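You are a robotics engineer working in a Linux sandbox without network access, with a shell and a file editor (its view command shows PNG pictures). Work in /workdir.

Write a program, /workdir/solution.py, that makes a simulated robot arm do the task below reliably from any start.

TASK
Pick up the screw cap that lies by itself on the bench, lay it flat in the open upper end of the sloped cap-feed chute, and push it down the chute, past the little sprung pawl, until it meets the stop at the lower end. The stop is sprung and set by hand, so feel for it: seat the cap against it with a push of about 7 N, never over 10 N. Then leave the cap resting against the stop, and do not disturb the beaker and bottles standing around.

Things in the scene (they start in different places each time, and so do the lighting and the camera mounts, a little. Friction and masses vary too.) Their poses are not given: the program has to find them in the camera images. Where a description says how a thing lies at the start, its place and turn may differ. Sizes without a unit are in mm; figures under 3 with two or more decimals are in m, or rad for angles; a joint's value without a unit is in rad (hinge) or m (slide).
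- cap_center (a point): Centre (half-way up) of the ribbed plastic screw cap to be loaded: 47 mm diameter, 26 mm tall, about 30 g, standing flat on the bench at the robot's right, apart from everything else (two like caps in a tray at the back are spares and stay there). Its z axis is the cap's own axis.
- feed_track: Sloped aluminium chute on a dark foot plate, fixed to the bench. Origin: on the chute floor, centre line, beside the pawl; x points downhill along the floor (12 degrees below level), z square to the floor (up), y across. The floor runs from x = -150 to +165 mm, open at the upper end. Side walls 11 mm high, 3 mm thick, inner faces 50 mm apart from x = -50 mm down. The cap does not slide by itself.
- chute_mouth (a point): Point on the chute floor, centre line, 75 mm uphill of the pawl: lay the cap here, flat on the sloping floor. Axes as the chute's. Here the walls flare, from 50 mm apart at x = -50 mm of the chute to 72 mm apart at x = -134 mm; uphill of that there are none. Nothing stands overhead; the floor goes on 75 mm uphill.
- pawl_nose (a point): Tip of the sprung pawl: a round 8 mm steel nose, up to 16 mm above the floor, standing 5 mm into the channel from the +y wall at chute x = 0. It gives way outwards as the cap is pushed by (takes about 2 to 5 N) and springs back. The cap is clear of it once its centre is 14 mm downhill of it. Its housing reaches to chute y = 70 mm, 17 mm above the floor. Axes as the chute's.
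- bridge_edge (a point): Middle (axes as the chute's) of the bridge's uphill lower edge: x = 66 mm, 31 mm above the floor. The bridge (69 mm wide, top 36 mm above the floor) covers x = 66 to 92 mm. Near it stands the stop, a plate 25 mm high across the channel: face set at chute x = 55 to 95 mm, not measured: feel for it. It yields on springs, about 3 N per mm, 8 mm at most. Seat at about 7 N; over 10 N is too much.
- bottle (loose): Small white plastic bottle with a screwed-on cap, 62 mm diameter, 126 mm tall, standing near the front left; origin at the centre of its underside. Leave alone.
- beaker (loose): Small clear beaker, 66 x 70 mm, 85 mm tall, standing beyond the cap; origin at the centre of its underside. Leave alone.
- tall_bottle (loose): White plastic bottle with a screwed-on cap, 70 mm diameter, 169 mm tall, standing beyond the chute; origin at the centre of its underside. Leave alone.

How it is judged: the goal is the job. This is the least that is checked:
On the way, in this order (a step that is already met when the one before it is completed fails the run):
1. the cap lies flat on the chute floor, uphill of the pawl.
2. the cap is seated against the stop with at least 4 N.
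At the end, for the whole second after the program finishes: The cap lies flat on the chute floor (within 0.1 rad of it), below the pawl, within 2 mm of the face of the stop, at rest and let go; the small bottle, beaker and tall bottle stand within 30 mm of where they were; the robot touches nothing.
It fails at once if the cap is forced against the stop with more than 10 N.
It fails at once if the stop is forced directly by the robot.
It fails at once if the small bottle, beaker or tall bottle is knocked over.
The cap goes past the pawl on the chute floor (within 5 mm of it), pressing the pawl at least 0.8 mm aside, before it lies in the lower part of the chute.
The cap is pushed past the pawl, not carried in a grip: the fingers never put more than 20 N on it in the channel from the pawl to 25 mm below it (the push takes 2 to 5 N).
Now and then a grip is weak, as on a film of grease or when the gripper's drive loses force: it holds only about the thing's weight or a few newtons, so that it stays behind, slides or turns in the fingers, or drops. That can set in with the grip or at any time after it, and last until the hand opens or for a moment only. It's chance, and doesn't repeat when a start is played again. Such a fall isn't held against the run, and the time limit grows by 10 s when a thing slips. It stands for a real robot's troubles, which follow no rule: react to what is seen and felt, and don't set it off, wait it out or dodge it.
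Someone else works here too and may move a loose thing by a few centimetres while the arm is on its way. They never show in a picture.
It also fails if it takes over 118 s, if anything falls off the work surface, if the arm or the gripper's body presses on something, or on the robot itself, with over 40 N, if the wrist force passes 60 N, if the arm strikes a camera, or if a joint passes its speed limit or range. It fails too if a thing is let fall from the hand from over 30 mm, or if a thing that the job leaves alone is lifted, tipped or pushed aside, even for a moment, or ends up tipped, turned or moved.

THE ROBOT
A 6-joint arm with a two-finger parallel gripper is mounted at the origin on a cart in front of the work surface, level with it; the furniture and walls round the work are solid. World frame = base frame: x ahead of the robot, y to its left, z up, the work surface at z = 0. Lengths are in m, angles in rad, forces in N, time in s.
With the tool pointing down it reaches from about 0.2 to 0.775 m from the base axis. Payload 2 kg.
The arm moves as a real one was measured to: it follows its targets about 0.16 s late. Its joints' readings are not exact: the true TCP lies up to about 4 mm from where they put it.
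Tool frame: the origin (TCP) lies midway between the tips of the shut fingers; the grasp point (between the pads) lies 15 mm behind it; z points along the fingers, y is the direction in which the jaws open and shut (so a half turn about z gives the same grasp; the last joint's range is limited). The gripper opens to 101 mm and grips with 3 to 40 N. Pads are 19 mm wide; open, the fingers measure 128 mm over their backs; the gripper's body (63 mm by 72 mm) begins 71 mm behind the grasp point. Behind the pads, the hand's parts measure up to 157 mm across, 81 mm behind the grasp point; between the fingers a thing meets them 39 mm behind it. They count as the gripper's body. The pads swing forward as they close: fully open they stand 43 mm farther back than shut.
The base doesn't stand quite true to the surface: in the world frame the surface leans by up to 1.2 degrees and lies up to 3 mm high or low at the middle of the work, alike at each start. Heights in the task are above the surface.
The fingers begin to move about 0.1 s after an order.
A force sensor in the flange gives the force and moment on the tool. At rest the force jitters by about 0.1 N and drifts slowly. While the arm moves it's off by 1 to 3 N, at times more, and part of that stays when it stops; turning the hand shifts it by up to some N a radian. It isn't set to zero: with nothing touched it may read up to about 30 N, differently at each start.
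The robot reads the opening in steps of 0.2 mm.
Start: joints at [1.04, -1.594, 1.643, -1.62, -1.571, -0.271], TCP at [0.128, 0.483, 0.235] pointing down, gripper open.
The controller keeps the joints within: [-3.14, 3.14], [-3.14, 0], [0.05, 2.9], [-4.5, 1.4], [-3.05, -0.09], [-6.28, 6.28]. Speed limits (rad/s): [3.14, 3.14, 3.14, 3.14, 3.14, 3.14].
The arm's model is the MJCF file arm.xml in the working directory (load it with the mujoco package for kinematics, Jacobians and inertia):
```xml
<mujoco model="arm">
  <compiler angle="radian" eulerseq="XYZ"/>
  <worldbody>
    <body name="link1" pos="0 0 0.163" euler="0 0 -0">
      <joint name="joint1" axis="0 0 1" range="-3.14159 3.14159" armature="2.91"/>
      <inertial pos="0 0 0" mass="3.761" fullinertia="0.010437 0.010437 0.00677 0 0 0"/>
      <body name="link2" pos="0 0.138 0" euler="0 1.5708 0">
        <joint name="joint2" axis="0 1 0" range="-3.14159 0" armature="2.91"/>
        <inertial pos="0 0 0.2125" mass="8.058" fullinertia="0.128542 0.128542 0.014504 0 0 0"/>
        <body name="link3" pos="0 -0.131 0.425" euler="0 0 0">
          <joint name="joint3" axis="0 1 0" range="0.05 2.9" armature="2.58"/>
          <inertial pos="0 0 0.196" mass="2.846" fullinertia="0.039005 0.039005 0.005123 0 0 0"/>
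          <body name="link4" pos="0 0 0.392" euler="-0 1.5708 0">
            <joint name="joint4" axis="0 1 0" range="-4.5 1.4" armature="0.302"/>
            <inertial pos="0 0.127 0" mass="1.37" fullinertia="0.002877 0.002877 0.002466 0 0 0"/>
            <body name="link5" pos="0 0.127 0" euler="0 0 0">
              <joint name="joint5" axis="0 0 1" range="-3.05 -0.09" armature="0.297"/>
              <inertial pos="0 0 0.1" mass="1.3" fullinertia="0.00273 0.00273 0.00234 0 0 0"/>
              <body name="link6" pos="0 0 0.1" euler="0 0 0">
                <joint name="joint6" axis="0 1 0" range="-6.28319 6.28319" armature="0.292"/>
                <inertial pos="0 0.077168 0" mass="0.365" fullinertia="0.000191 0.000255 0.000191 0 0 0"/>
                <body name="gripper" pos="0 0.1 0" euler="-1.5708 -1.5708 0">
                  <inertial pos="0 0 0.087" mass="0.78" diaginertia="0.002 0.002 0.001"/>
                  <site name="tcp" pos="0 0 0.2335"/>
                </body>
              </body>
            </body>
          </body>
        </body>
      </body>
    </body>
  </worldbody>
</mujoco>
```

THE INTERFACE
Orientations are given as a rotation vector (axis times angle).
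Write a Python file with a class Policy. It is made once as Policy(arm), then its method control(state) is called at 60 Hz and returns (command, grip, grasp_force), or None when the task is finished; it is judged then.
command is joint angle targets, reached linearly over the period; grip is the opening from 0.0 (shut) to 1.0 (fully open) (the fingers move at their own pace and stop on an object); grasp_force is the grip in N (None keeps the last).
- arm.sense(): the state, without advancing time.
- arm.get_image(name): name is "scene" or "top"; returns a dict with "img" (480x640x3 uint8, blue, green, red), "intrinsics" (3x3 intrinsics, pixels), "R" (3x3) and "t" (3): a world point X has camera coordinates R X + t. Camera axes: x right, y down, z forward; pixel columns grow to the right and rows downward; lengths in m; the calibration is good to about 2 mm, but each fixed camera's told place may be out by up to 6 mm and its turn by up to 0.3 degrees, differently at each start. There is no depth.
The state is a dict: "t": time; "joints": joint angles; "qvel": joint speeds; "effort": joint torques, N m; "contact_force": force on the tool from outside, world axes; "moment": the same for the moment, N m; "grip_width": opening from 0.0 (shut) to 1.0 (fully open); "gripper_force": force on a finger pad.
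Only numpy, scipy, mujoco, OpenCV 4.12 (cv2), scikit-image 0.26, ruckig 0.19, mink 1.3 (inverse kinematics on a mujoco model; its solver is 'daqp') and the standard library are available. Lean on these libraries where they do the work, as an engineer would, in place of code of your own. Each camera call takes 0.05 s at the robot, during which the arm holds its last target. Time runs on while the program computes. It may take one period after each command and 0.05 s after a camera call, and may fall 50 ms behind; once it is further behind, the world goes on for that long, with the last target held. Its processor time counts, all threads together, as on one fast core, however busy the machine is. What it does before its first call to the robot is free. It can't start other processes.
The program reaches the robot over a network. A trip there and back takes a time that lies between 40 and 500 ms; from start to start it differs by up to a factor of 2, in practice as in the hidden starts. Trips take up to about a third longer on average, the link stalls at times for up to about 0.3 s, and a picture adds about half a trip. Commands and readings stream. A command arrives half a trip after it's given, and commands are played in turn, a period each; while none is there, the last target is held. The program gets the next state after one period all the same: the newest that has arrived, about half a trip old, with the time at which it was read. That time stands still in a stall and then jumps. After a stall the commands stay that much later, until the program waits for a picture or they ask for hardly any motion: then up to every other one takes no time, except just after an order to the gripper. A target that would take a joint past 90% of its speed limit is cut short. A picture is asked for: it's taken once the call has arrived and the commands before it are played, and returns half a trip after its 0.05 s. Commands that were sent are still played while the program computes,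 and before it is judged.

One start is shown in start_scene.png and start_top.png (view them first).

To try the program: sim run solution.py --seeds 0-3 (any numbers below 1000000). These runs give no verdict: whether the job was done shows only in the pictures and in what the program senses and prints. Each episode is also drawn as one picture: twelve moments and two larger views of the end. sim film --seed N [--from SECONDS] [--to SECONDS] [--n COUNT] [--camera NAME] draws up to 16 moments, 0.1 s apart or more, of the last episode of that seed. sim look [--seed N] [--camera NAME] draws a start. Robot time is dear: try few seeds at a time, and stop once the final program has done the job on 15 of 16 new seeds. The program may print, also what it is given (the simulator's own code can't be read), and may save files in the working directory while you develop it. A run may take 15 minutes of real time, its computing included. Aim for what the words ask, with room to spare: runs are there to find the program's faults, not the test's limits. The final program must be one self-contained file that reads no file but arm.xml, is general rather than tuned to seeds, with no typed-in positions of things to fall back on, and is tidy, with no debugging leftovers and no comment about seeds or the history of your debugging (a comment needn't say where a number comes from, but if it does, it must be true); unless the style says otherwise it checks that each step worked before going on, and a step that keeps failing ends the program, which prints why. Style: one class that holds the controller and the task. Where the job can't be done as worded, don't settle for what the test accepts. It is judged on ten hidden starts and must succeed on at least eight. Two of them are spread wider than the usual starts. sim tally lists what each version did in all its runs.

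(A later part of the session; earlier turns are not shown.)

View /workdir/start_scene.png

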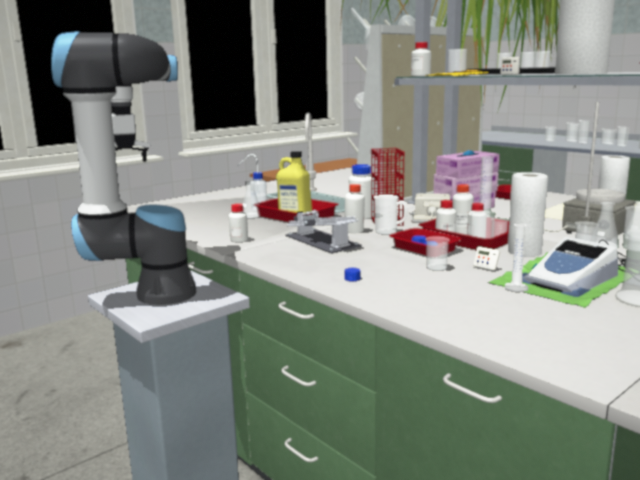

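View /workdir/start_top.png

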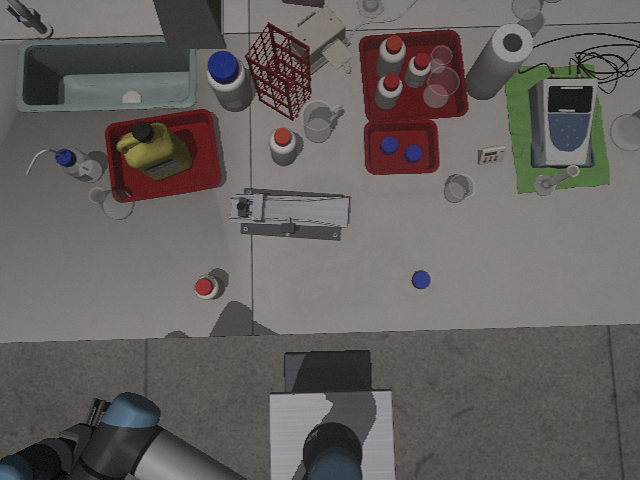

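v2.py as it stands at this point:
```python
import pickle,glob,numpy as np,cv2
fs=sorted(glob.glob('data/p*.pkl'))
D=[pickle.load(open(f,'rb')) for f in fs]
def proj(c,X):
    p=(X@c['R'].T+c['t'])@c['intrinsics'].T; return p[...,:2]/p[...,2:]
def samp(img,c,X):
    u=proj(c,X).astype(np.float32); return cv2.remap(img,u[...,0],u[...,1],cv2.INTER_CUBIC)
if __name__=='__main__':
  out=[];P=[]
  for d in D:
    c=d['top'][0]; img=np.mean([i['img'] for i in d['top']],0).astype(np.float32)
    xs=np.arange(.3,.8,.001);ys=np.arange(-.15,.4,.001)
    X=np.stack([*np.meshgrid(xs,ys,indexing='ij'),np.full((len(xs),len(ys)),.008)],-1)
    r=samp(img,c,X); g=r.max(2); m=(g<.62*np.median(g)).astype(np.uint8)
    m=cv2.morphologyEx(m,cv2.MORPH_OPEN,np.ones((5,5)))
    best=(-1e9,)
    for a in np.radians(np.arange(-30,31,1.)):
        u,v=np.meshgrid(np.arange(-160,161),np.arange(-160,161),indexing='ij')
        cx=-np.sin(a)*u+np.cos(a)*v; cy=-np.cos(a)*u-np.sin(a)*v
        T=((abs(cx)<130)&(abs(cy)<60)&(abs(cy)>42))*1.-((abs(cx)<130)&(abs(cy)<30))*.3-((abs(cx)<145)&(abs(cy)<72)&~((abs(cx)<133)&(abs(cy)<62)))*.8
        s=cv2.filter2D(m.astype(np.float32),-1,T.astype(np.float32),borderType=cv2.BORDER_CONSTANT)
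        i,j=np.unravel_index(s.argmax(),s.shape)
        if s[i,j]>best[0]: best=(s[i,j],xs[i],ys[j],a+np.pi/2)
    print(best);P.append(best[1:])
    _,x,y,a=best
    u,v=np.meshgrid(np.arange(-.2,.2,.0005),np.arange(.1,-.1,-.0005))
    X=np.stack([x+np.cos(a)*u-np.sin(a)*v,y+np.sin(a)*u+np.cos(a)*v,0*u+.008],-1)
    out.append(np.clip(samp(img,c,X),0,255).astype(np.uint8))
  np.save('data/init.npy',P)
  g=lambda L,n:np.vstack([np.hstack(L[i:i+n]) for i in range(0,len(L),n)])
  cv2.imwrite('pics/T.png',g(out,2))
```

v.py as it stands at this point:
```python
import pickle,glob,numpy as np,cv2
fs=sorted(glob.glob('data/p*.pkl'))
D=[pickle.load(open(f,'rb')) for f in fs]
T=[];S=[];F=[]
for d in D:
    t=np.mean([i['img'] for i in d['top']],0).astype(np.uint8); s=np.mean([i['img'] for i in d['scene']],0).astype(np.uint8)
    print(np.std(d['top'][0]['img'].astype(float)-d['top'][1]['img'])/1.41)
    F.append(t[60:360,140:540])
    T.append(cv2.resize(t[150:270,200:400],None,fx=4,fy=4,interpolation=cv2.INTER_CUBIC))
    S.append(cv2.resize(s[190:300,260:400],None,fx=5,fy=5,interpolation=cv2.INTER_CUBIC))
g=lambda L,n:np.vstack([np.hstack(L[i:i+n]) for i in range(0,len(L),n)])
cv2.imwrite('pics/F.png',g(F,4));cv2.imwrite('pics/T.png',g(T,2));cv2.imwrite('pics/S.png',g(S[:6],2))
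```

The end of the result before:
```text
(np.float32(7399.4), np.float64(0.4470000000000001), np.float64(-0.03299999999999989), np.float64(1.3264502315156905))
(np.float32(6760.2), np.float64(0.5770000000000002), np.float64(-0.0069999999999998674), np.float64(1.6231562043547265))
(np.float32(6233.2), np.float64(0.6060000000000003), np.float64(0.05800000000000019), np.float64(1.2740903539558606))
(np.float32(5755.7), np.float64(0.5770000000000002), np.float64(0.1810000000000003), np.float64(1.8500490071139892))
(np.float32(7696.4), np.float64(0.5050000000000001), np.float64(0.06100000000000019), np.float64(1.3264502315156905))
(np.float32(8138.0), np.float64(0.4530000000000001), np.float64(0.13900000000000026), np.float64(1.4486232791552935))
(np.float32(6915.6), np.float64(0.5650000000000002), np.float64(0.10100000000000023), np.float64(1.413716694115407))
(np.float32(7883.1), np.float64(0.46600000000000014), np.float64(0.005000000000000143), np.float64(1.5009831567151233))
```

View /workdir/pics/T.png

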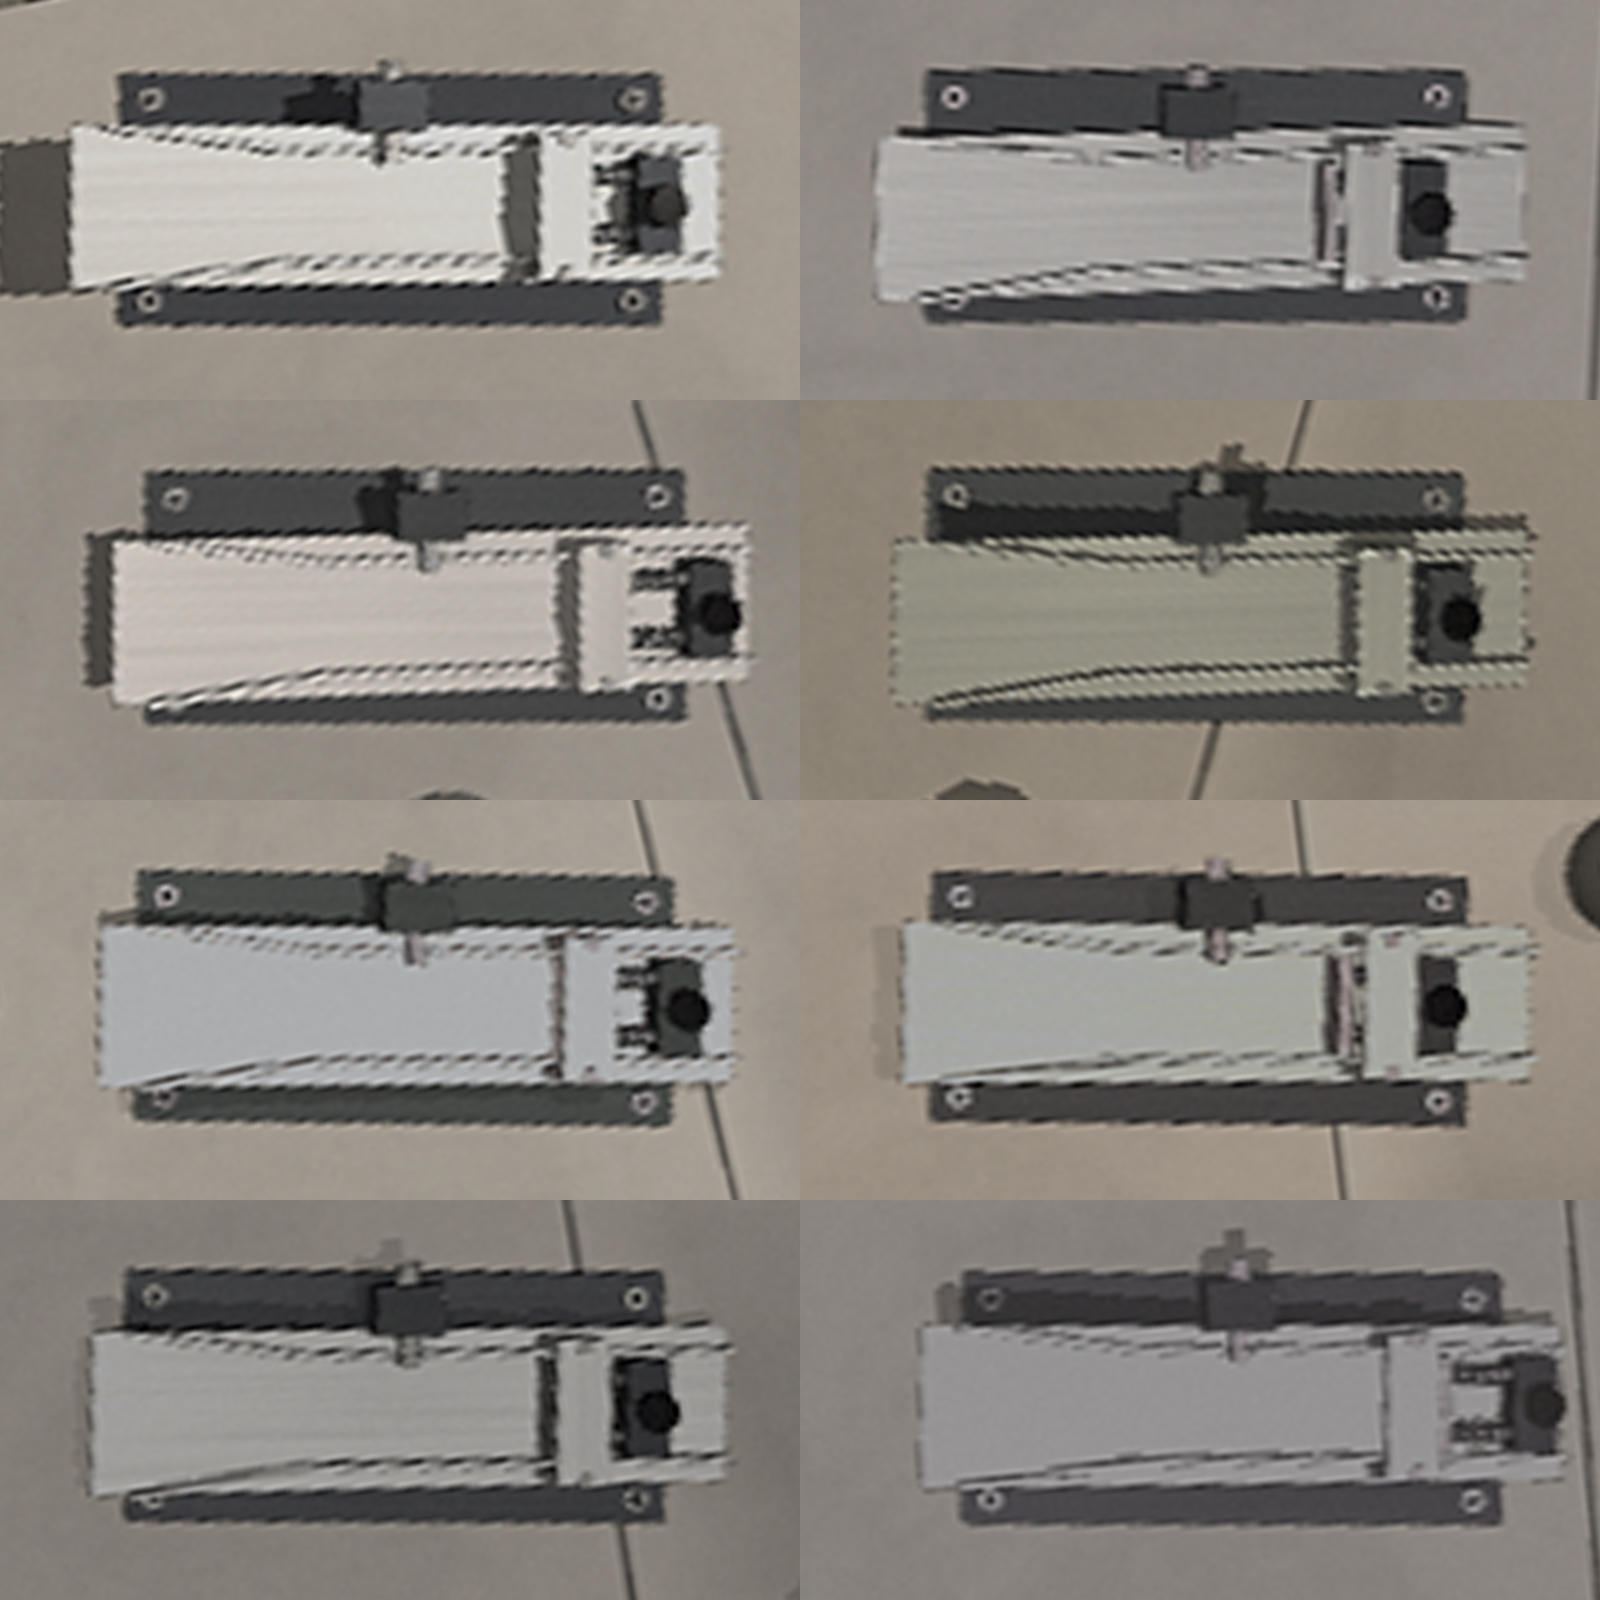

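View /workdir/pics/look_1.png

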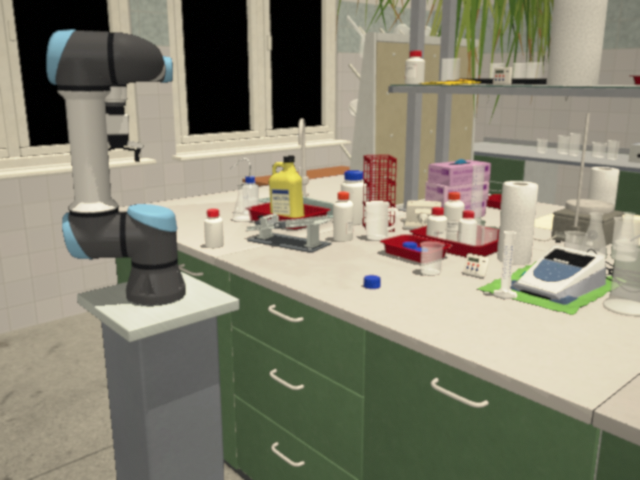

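```bash
cd /workdir; cat > v3.py <<'E'
from v2 import *
from scipy.optimize import minimize
from scipy.ndimage import map_coordinates as mc
P=np.load('data/init.npy')
t12=np.tan(np.radians(12))
def edges(L,W,Wf,h,zp=.008):
    E=[] # point, normal (towards bright)
    for s in(1,-1):
        for x in np.arange(-.125,.1251,.004):
            if not(s>0 and abs(x)<.03): E.append([x,s*W,zp,0,s,0])
        for y in np.arange(.045,.06,.001):
            E.append([s*L,y,zp,s,0,0]);
            if s>0:E.append([s*L,-y,zp,s,0,0])
    n=len(E)
    for s in(1,-1):
        for x in np.arange(-.1,.1251,.004):
            if not(s>0 and abs(x)<.03) and not .06<x<.1: E.append([x,s*Wf,h-t12*x,0,-s,0])
    return np.array(E),n
def W_(p,X):
    c,s=np.cos(p[2]),np.sin(p[2]);return X@np.array([[c,s,0],[-s,c,0],[0,0,1]])+[p[0],p[1],0]
def sc(g,c,p,E):
    a=proj(c,W_(p,E[:,:3]+.002*E[:,3:]));b=proj(c,W_(p,E[:,:3]-.002*E[:,3:]))
    return (mc(g,a.T[::-1],order=3,prefilter=False)-mc(g,b.T[::-1],order=3,prefilter=False)).mean()
PP=[];rows=[];rows2=[]
for d,p in zip(D,P):
    c=d['top'][0]; img=np.mean([i['img'] for i in d['top']],0).astype(np.float32); g=img.mean(2)
    best=None
    for dx in(-.015,0,.015):
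        def f(v):
            E,n=edges(.135+v[3]*1e-3,.063+v[4]*1e-3,.038,.07);return -sc(g,c,p+v[:3]*[1e-3,1e-3,.01],E[:n])
        x0=np.array([0,dx*1e3,0,0,0.]);r=minimize(f,x0,method='Nelder-Mead',options=dict(initial_simplex=x0+np.vstack([np.zeros(5),np.eye(5)*2])))
        if best is None or r.fun<best.fun:best=r
    p=p+best.x[:3]*[1e-3,1e-3,.01];PP.append(p)
    def f(v):
        E,n=edges(.135,.063,.038+v[0]*1e-3,.07);E=E[n:].copy();E[:,1]+=v[1]*1e-3;return -sc(g,c,p,E)
    r=minimize(f,[0,0.],method='Nelder-Mead',options=dict(initial_simplex=[[0,0],[2,0],[0,2]]))
    C=-c['R'].T@c['t']; k=((p[:2]-C[:2])@[-np.sin(p[2]),np.cos(p[2])])/(C[2]-.07)
    print(p.round(4),'L,W',(best.x[3:]+[135,63]).round(1),round(best.fun,1),'Wf,dy',r.x.round(2),'k',k.round(3))
    u,v=np.meshgrid(np.arange(-.2,.2,.0005),np.arange(.1,-.1,-.0005))
    rows.append(samp(img,c,W_(p,np.stack([u,v,.07-t12*u],-1))))
    cs=d['scene'][0];im=np.mean([i['img'] for i in d['scene']],0).astype(np.uint8)
    o=proj(cs,W_(p,np.array([0,0,.04]))).astype(int)-[50,35]
    im=cv2.resize(im[o[1]:o[1]+70,o[0]:o[0]+100],None,fx=8,fy=8,interpolation=cv2.INTER_CUBIC)
    for X in([[-.135,.063,.008],[.135,.063,.008],[.135,-.063,.008],[-.135,-.063,.008]],[[x,y,.07-t12*x] for x,y in[(-.147,.038),(.161,.038),(.161,-.038),(-.147,-.038)]]):
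        cv2.polylines(im,[((proj(cs,W_(p,np.array(X)))-o+.5)*8).astype(np.int32)],True,(0,255,0),1)
    rows2.append(im)
np.save('data/fit.npy',PP)
g=lambda L,n:np.vstack([np.hstack(L[i:i+n]) for i in range(0,len(L),n)])
m=cv2.resize(np.mean(rows,0),None,fx=2,fy=2).clip(0,255).astype(np.uint8)
for x in range(0,1600,40):cv2.line(m,(x,0),(x,30 if x%200==0 else 12),(0,0,255))
for y in range(0,800,40):cv2.line(m,(0,y),(30 if y%200==0 else 12,y),(0,0,255))
cv2.imwrite('pics/T.png',m);cv2.imwrite('pics/S.png',g(rows2[:6],2))
E
python v3.py
```

View /workdir/pics/T.png

View /workdir/pics/S.png

```text
[ 0.4454 -0.0379  1.3253] L,W [136.   63.1] -66.4 Wf,dy [-0.43  1.43] k -0.062
[ 0.5748 -0.0093  1.623 ] L,W [135.8  63.3] -56.8 Wf,dy [-0.25  0.62] k -0.133
[0.6062 0.0656 1.2783] L,W [135.2  63.4] -58.7 Wf,dy [-0.16  1.06] k -0.153
[0.5755 0.1777 1.8414] L,W [134.7  63.2] -52.2 Wf,dy [-0.24  0.66] k -0.162
[0.5045 0.063  1.3153] L,W [134.5  62.8] -66.9 Wf,dy [-0.52  1.08] k -0.077
[0.4521 0.1383 1.4391] L,W [134.4  62.7] -66.2 Wf,dy [-0.7   1.13] k -0.052
[0.5625 0.0983 1.4097] L,W [135.   63.3] -55.6 Wf,dy [-0.35  1.28] k -0.121
[0.4662 0.0208 1.4996] L,W [134.9  63.3] -48.4 Wf,dy [-0.33  1.  ] k -0.067
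```

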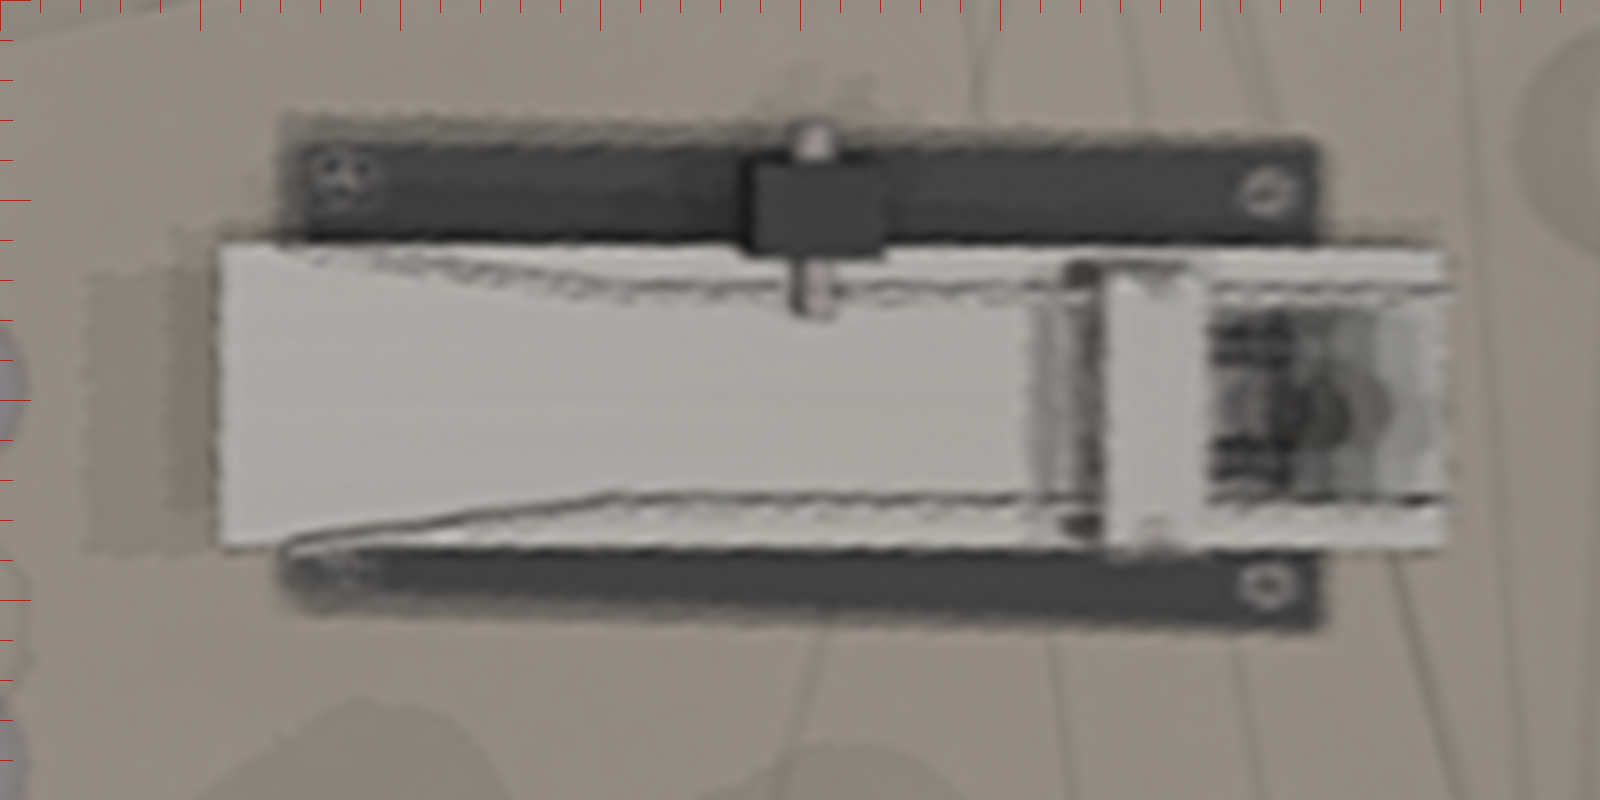

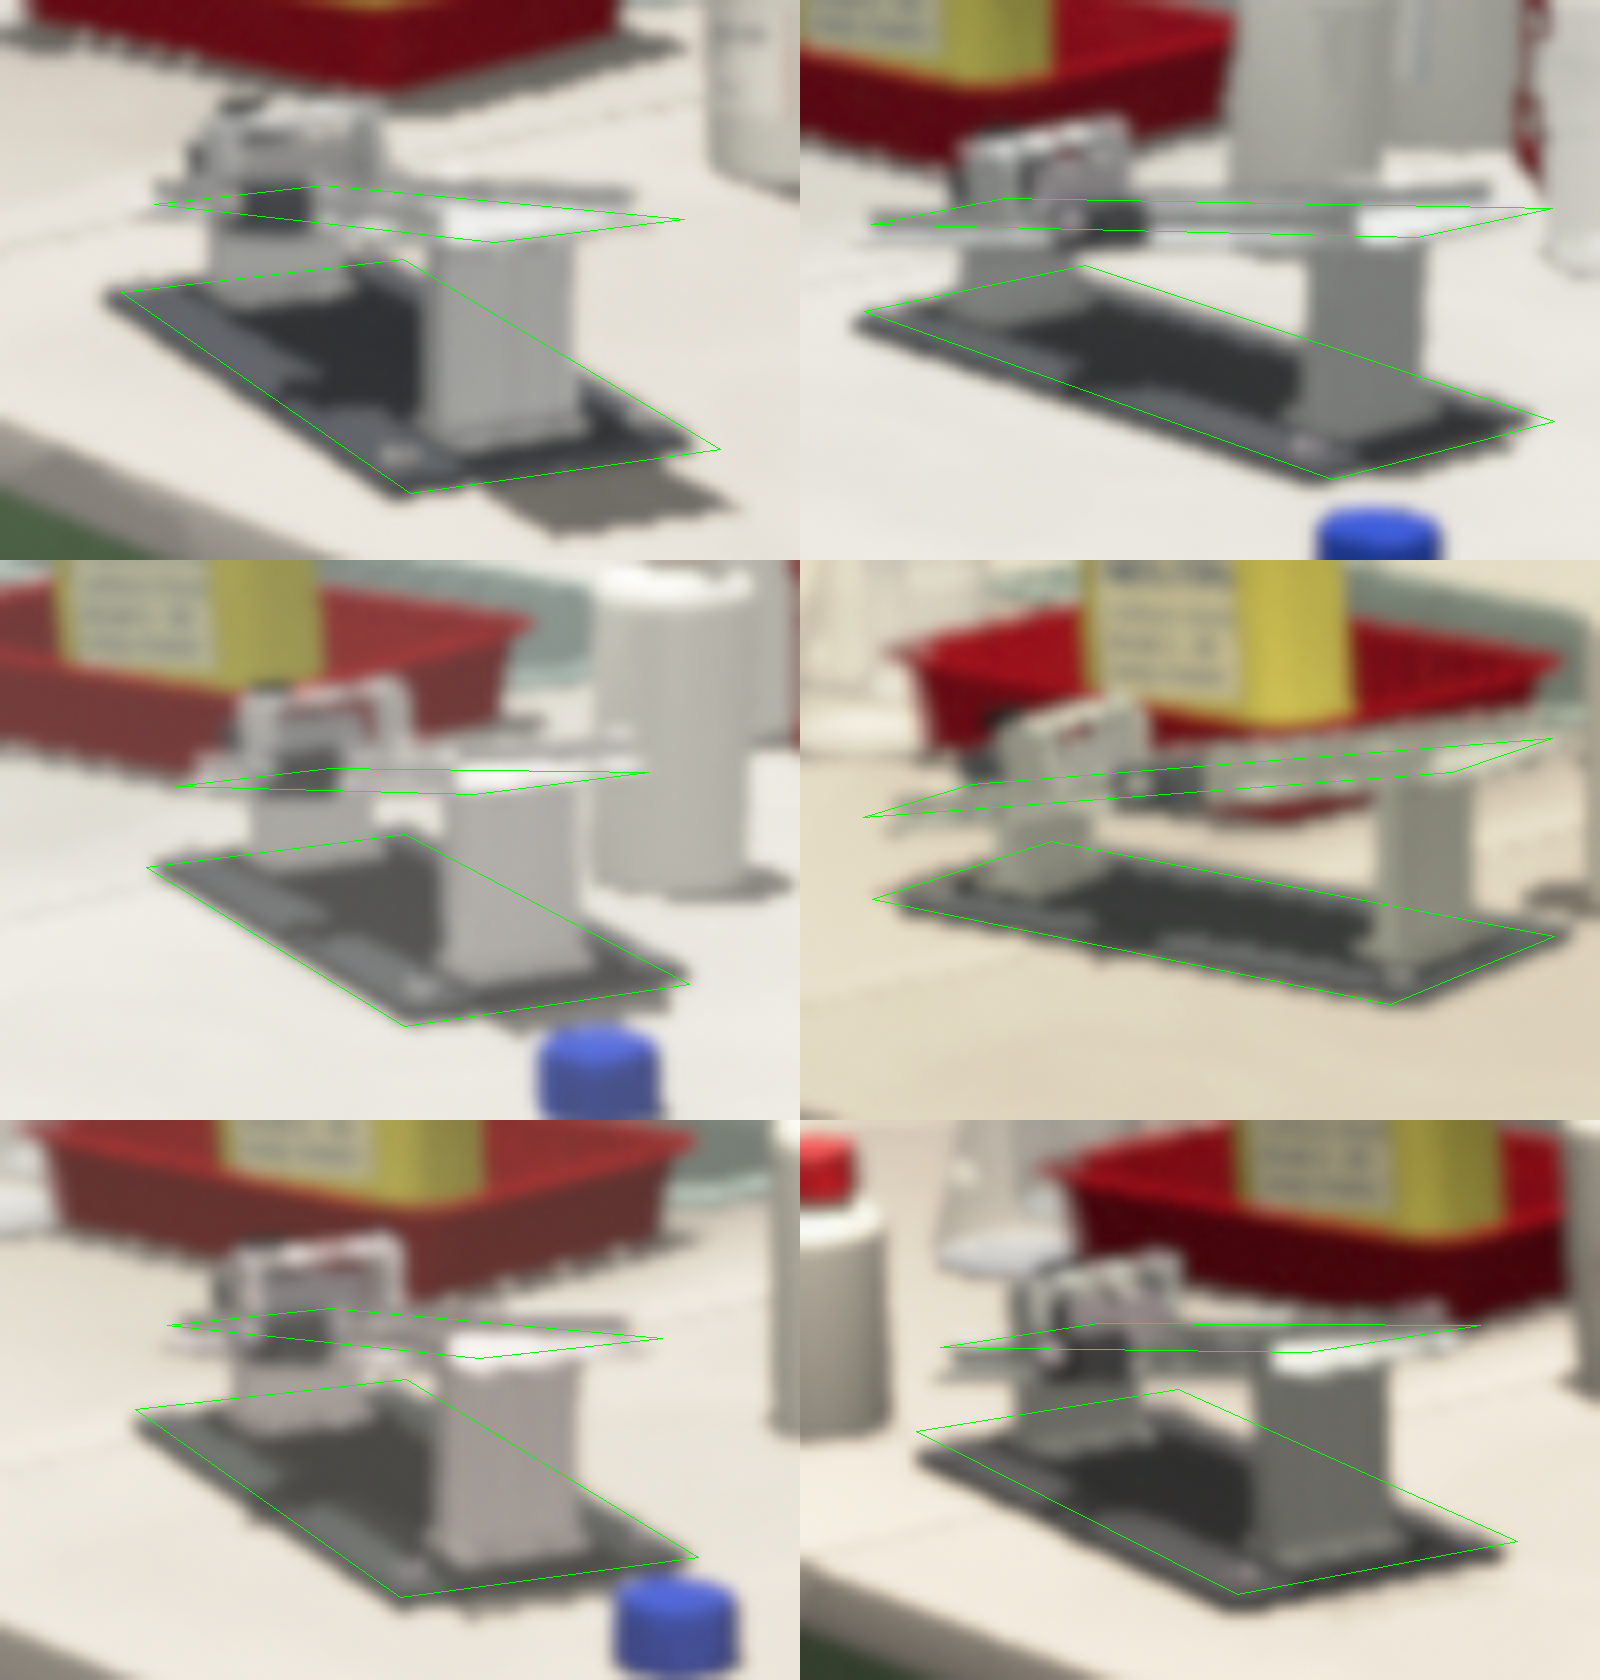

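```bash
cd /workdir; cat > core.py <<'E'
import cv2, mink, mujoco, pickle, time
import numpy as np
from ruckig import InputParameter, Ruckig, Trajectory
from scipy.ndimage import map_coordinates
from scipy.optimize import minimize
from scipy.spatial.transform import Rotation
DT=1/60; SLOPE=np.radians(12); UP=np.array([0,0,1.])
class Core:
    def __init__(self, arm):
        self.arm=arm
        self.model=mujoco.MjModel.from_xml_path('arm.xml')
        self.goal=mink.Configuration(self.model); self.read=mink.Configuration(self.model)
        self.ik=mink.FrameTask('tcp','site',1.0,1.0)
        self.grip=1.0; self.grip_force=10.; self.steps=self.task(); self.log=[]; self.tag=''; self.pics=[]
    def control(self,state):
        self.state=state
        self.read.update(state['joints'])
        T=self.read.get_transform_frame_to_world('tcp','site'); self.tcp=T.translation()
        if not self.log:
            self.goal.update(state['joints']); self.pos=self.tcp.copy(); self.rot=T.rotation().as_matrix()
        self.log.append((self.tag,state,self.tcp.copy(),self.pos.copy(),self.grip))
        try: next(self.steps)
        except StopIteration:
            pickle.dump((self.log,self.pics),open(f'data/e{int(time.time()*1000)%10**8}.pkl','wb')); return None
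        return self.goal.q,self.grip,self.grip_force
    def aim(self,pos,rot):
        self.pos,self.rot=pos,rot
        self.ik.set_target(mink.SE3.from_rotation_and_translation(mink.SO3.from_matrix(rot),pos))
        for _ in range(2):
            self.goal.integrate_inplace(mink.solve_ik(self.goal,[self.ik],1.0,'daqp',damping=1e-8),1.0)
    def move(self,pos,rot=None,speed=.35):
        p0,r0=self.pos,self.rot; rot=r0 if rot is None else rot
        turn=Rotation.from_matrix(rot@r0.T).as_rotvec()
        d=max(np.linalg.norm(pos-p0),1e-6);a=max(np.linalg.norm(turn),1e-6)
        i=InputParameter(1);i.target_position=[1.];i.max_velocity=[min(speed/d,1.5/a)];i.max_acceleration=[min(.8/d,4/a)];i.max_jerk=[min(5/d,25/a)]
        tr=Trajectory(1);Ruckig(1).calculate(i,tr)
        for t in np.arange(DT,tr.duration+DT,DT):
            s=tr.at_time(min(t,tr.duration))[0][0]
            self.aim(p0+s*(pos-p0),Rotation.from_rotvec(s*turn).as_matrix()@r0); yield
    def wait(self,T):
        t=self.state['t']
        while self.state['t']<t+T: yield
    def snap(self):
        self.pics.append((self.tag,len(self.log),self.arm.get_image('top'),self.arm.get_image('scene')))
    def down(self,yaw):
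        y=np.array([np.cos(yaw),np.sin(yaw),0]);return np.column_stack([np.cross(y,-UP),y,-UP])
    def touch(self,d,far,F=4,lead=.001,v=.005):
        yield from self.wait(1.2)
        f0=np.mean([l[1]['contact_force'] for l in self.log[-15:]],0);p0=self.pos;t0=self.tcp;s=0
        while s<far and -(self.state['contact_force']-f0)@d<F:
            if s<(self.tcp-t0)@d+lead: s+=v*DT; self.aim(p0+s*d,self.rot)
            yield
        yield from self.wait(1.0)
        print(self.tag,'touch',self.state['t'],self.tcp.round(4),self.pos.round(4),(self.state['contact_force']-f0).round(1))
E
cat core.py > exp1.py; cat >> exp1.py <<'E'
class Policy(Core):
    def task(s):
        print(s.rot.round(2))
        x,y,a=0.5748,-0.0093,1.623
        R=s.down(np.pi)
        s.grip=0.;s.tag='go'
        yield from s.move(np.array([.42,-.12,.2]),R if R[:,1]@s.rot[:,1]>0 else s.down(0))
        yield from s.move(np.array([.42,-.12,.012]))
        s.tag='bench0';yield from s.touch(-UP,.025)
        z=s.tcp[2]
        s.tag='up';yield from s.move(s.pos+.004*UP); yield from s.wait(1)
        s.snap()
        s.grip=47/101;yield from s.wait(1.5)
        yield from s.move(s.pos-.005*UP)
        s.tag='bench47';yield from s.touch(-UP,.02)
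        s.tag='up';yield from s.move(s.pos+.004*UP)
        s.grip=70/101;yield from s.wait(1.5)
        yield from s.move(s.pos-.006*UP)
        s.tag='bench70';yield from s.touch(-UP,.02)
        s.tag='up';yield from s.move(np.array([.42,-.12,.2]));s.grip=0
        C=Rotation.from_euler('ZY',[a,SLOPE]).as_matrix();O=np.array([x,y,.066])
        Rt=np.column_stack([np.cross(C[:,1],-C[:,2]),C[:,1],-C[:,2]])
        if Rt[:,1]@s.rot[:,1]<0:Rt=Rt@np.diag([-1,-1,1])
        yield from s.move(O+C@[-.1,0,.1],Rt)
        yield from s.move(O+C@[-.1,0,.012])
        s.tag='floor';yield from s.touch(-C[:,2],.03)
        print('floor',(s.tcp-O)@C)
        s.snap()
        s.tag='up';yield from s.move(s.pos+.007*C[:,2]);yield from s.wait(1.5)
        for v in(.003,.01,.02):
            s.tag='slide';yield from s.move(s.pos+.02*C[:,0],speed=v);yield from s.wait(1.5)
        for k in range(6):
            s.tag='step';yield from s.move(s.pos+.0015*C[:,0],speed=.01);yield from s.wait(1.)
        s.snap()
        s.tag='up';yield from s.move(s.pos+.1*C[:,2]);yield from s.wait(1.)
E
time sim run exp1.py --seeds 1; python -c "import matplotlib" 
```

```text
seed 1: ran (78.43 s, 0.11 s of it while the program computed)
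  peaks (forces smoothed over 0.04 s; joint_speed as a share of its limit): {'wrist_N': 28.44, 'joint_speed': 0.39}
  printed:
    [[ 0.26  0.97  0.  ]
     [ 0.97 -0.26 -0.  ]
     [-0.    0.   -1.  ]]
    bench0 touch 10.4083 [ 0.4203 -0.1201  0.004 ] [ 0.42   -0.12    0.0033] [-8.7  6.  24.9]
    bench47 touch 18.6417 [ 0.4203 -0.1201 -0.0024] [ 0.42   -0.12   -0.0032] [-10.8   5.8  24.5]
    bench70 touch 26.3583 [ 0.4202 -0.1201 -0.0108] [ 0.42   -0.12   -0.0115] [-12.2   6.2  24.5]
    floor touch 48.3917 [ 0.5801 -0.1107  0.0692] [ 0.5801 -0.1107  0.0692] [-0.1 -0.1 -0.1]
    floor [-9.99989365e-02 -2.19498362e-06 -1.79984611e-02]
seed 1 drawn, picture: /workdir/pics/film_9_1.png
1 run

real	2m15.319s
user	0m0.050s
sys	0m0.012s
Traceback (most recent call last):
  File "<string>", line 1, in <module>
    import matplotlib
ModuleNotFoundError: No module named 'matplotlib'
```

View /workdir/pics/film_9_1.png

```bash
cd /workdir; cat > pl.py <<'E'
import pickle,glob,numpy as np,cv2,sys,os
def plot(series,t,name,marks=(),W=1600,H=220):
    ims=[]
    for lab,Y in series:
        Y=np.array(Y,float).reshape(len(t),-1);im=np.full((H,W,3),255,np.uint8);lo,hi=Y.min(),Y.max()+1e-9
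        X=(t-t[0])/(t[-1]-t[0])*(W-70)+60
        for v in np.linspace(lo,hi,6):
            y=int(H-10-(v-lo)/(hi-lo)*(H-30));cv2.line(im,(60,y),(W,y),(225,)*3);cv2.putText(im,'%.2f'%v,(0,y),0,.4,(0,0,0))
        for tm,l in marks:
            x=int((tm-t[0])/(t[-1]-t[0])*(W-70)+60);cv2.line(im,(x,0),(x,H),(200,)*3);cv2.putText(im,'%s %.0f'%(l,tm),(x,H-2),0,.35,(0,0,0))
        for k in range(Y.shape[1]):
            cv2.polylines(im,[np.c_[X,H-10-(Y[:,k]-lo)/(hi-lo)*(H-30)].astype(np.int32)],False,[(0,0,255),(0,160,0),(255,0,0)][k%3])
        cv2.putText(im,lab,(70,14),0,.5,(0,0,0));ims.append(im)
    cv2.imwrite(name,np.vstack(ims))
if __name__=='__main__':
    log,pics=pickle.load(open(max(glob.glob('data/e*.pkl'),key=os.path.getmtime),'rb'))
    t=np.array([l[1]['t'] for l in log]);F=np.array([l[1]['contact_force'] for l in log]);F-=F[0]
    P=np.array([l[2] for l in log]);G=np.array([l[3] for l in log])
    marks=[(t[i],log[i][0]) for i in range(1,len(t)) if log[i][0]!=log[i-1][0]]
    plot([('F',F),('Fclip',F.clip(-4,4)),('pos',P),('err mm',((G-P)*1e3).clip(-2,2)),('grip',[[l[4],l[1]['grip_width']] for l in log])],t,'pics/P.png',marks)
    cv2.imwrite('pics/S.png',np.vstack([np.hstack([p[2]['img'],p[3]['img']]) for p in pics]))
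E
python pl.py; python -c "
from v2 import *
for f,d in zip(fs,D):c=d['top'][0];print(f,-c['R'].T@c['t'])"
```

View /workdir/pics/P.png

View /workdir/pics/S.png

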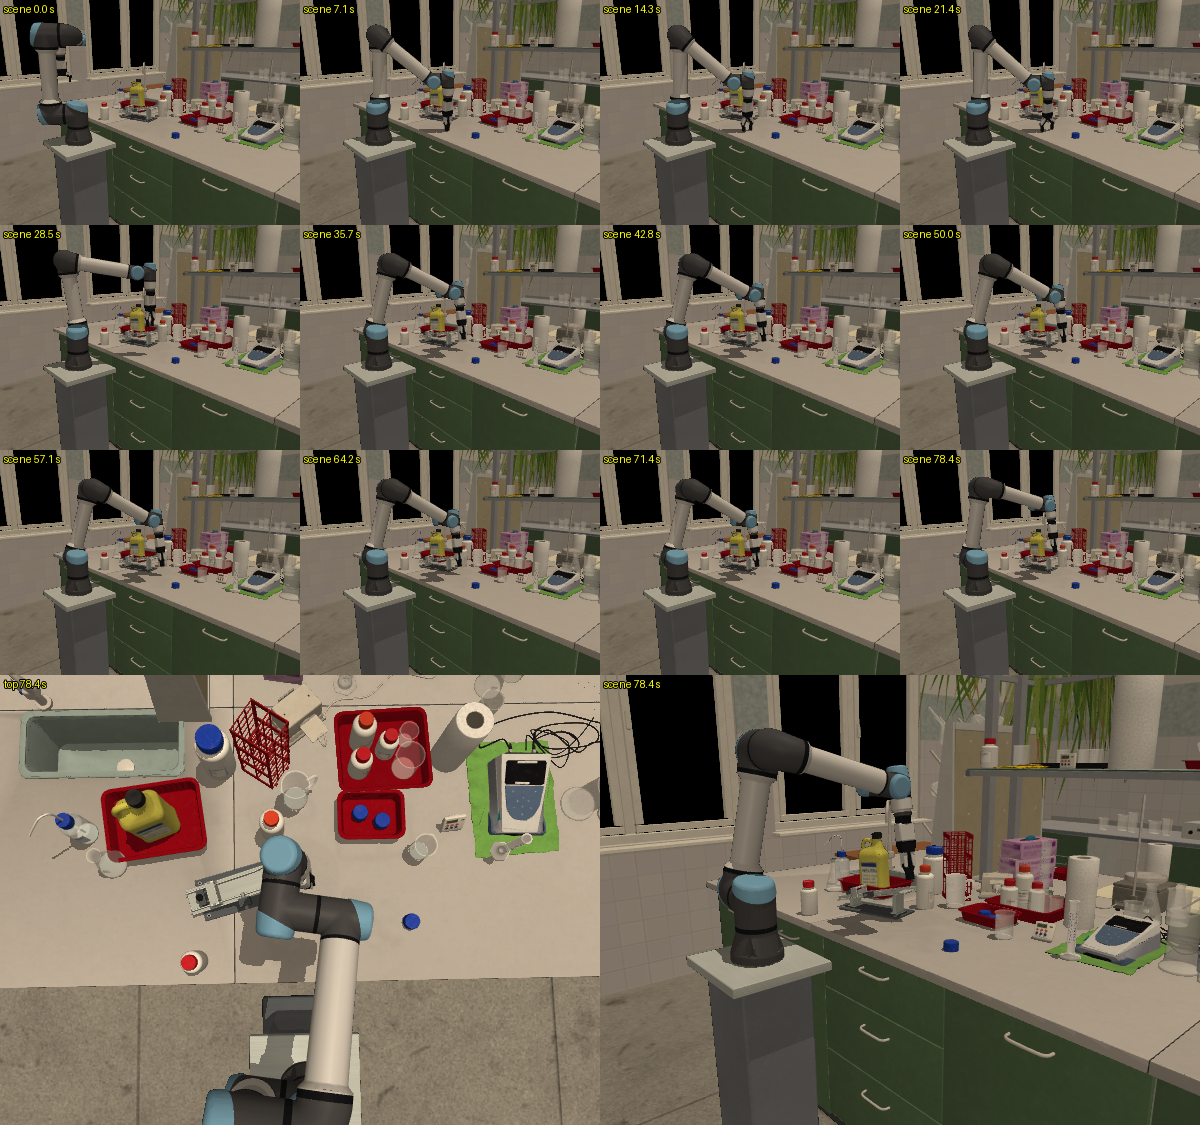

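```text
data/p0_6392.pkl [0.3790547  0.03564669 1.40753119]
data/p1_7030.pkl [0.39437282 0.03514384 1.40266358]
data/p2_7797.pkl [0.3933395  0.05348511 1.38306039]
data/p3_7911.pkl [0.39317573 0.04272662 1.37873939]
data/p4_24730.pkl [0.39541178 0.04088133 1.37539535]
data/p5_26542.pkl [0.36942433 0.04152589 1.40504572]
data/p6_26886.pkl [0.3945412  0.05160076 1.37534161]
data/p7_26979.pkl [0.37718946 0.02281913 1.40633843]
```

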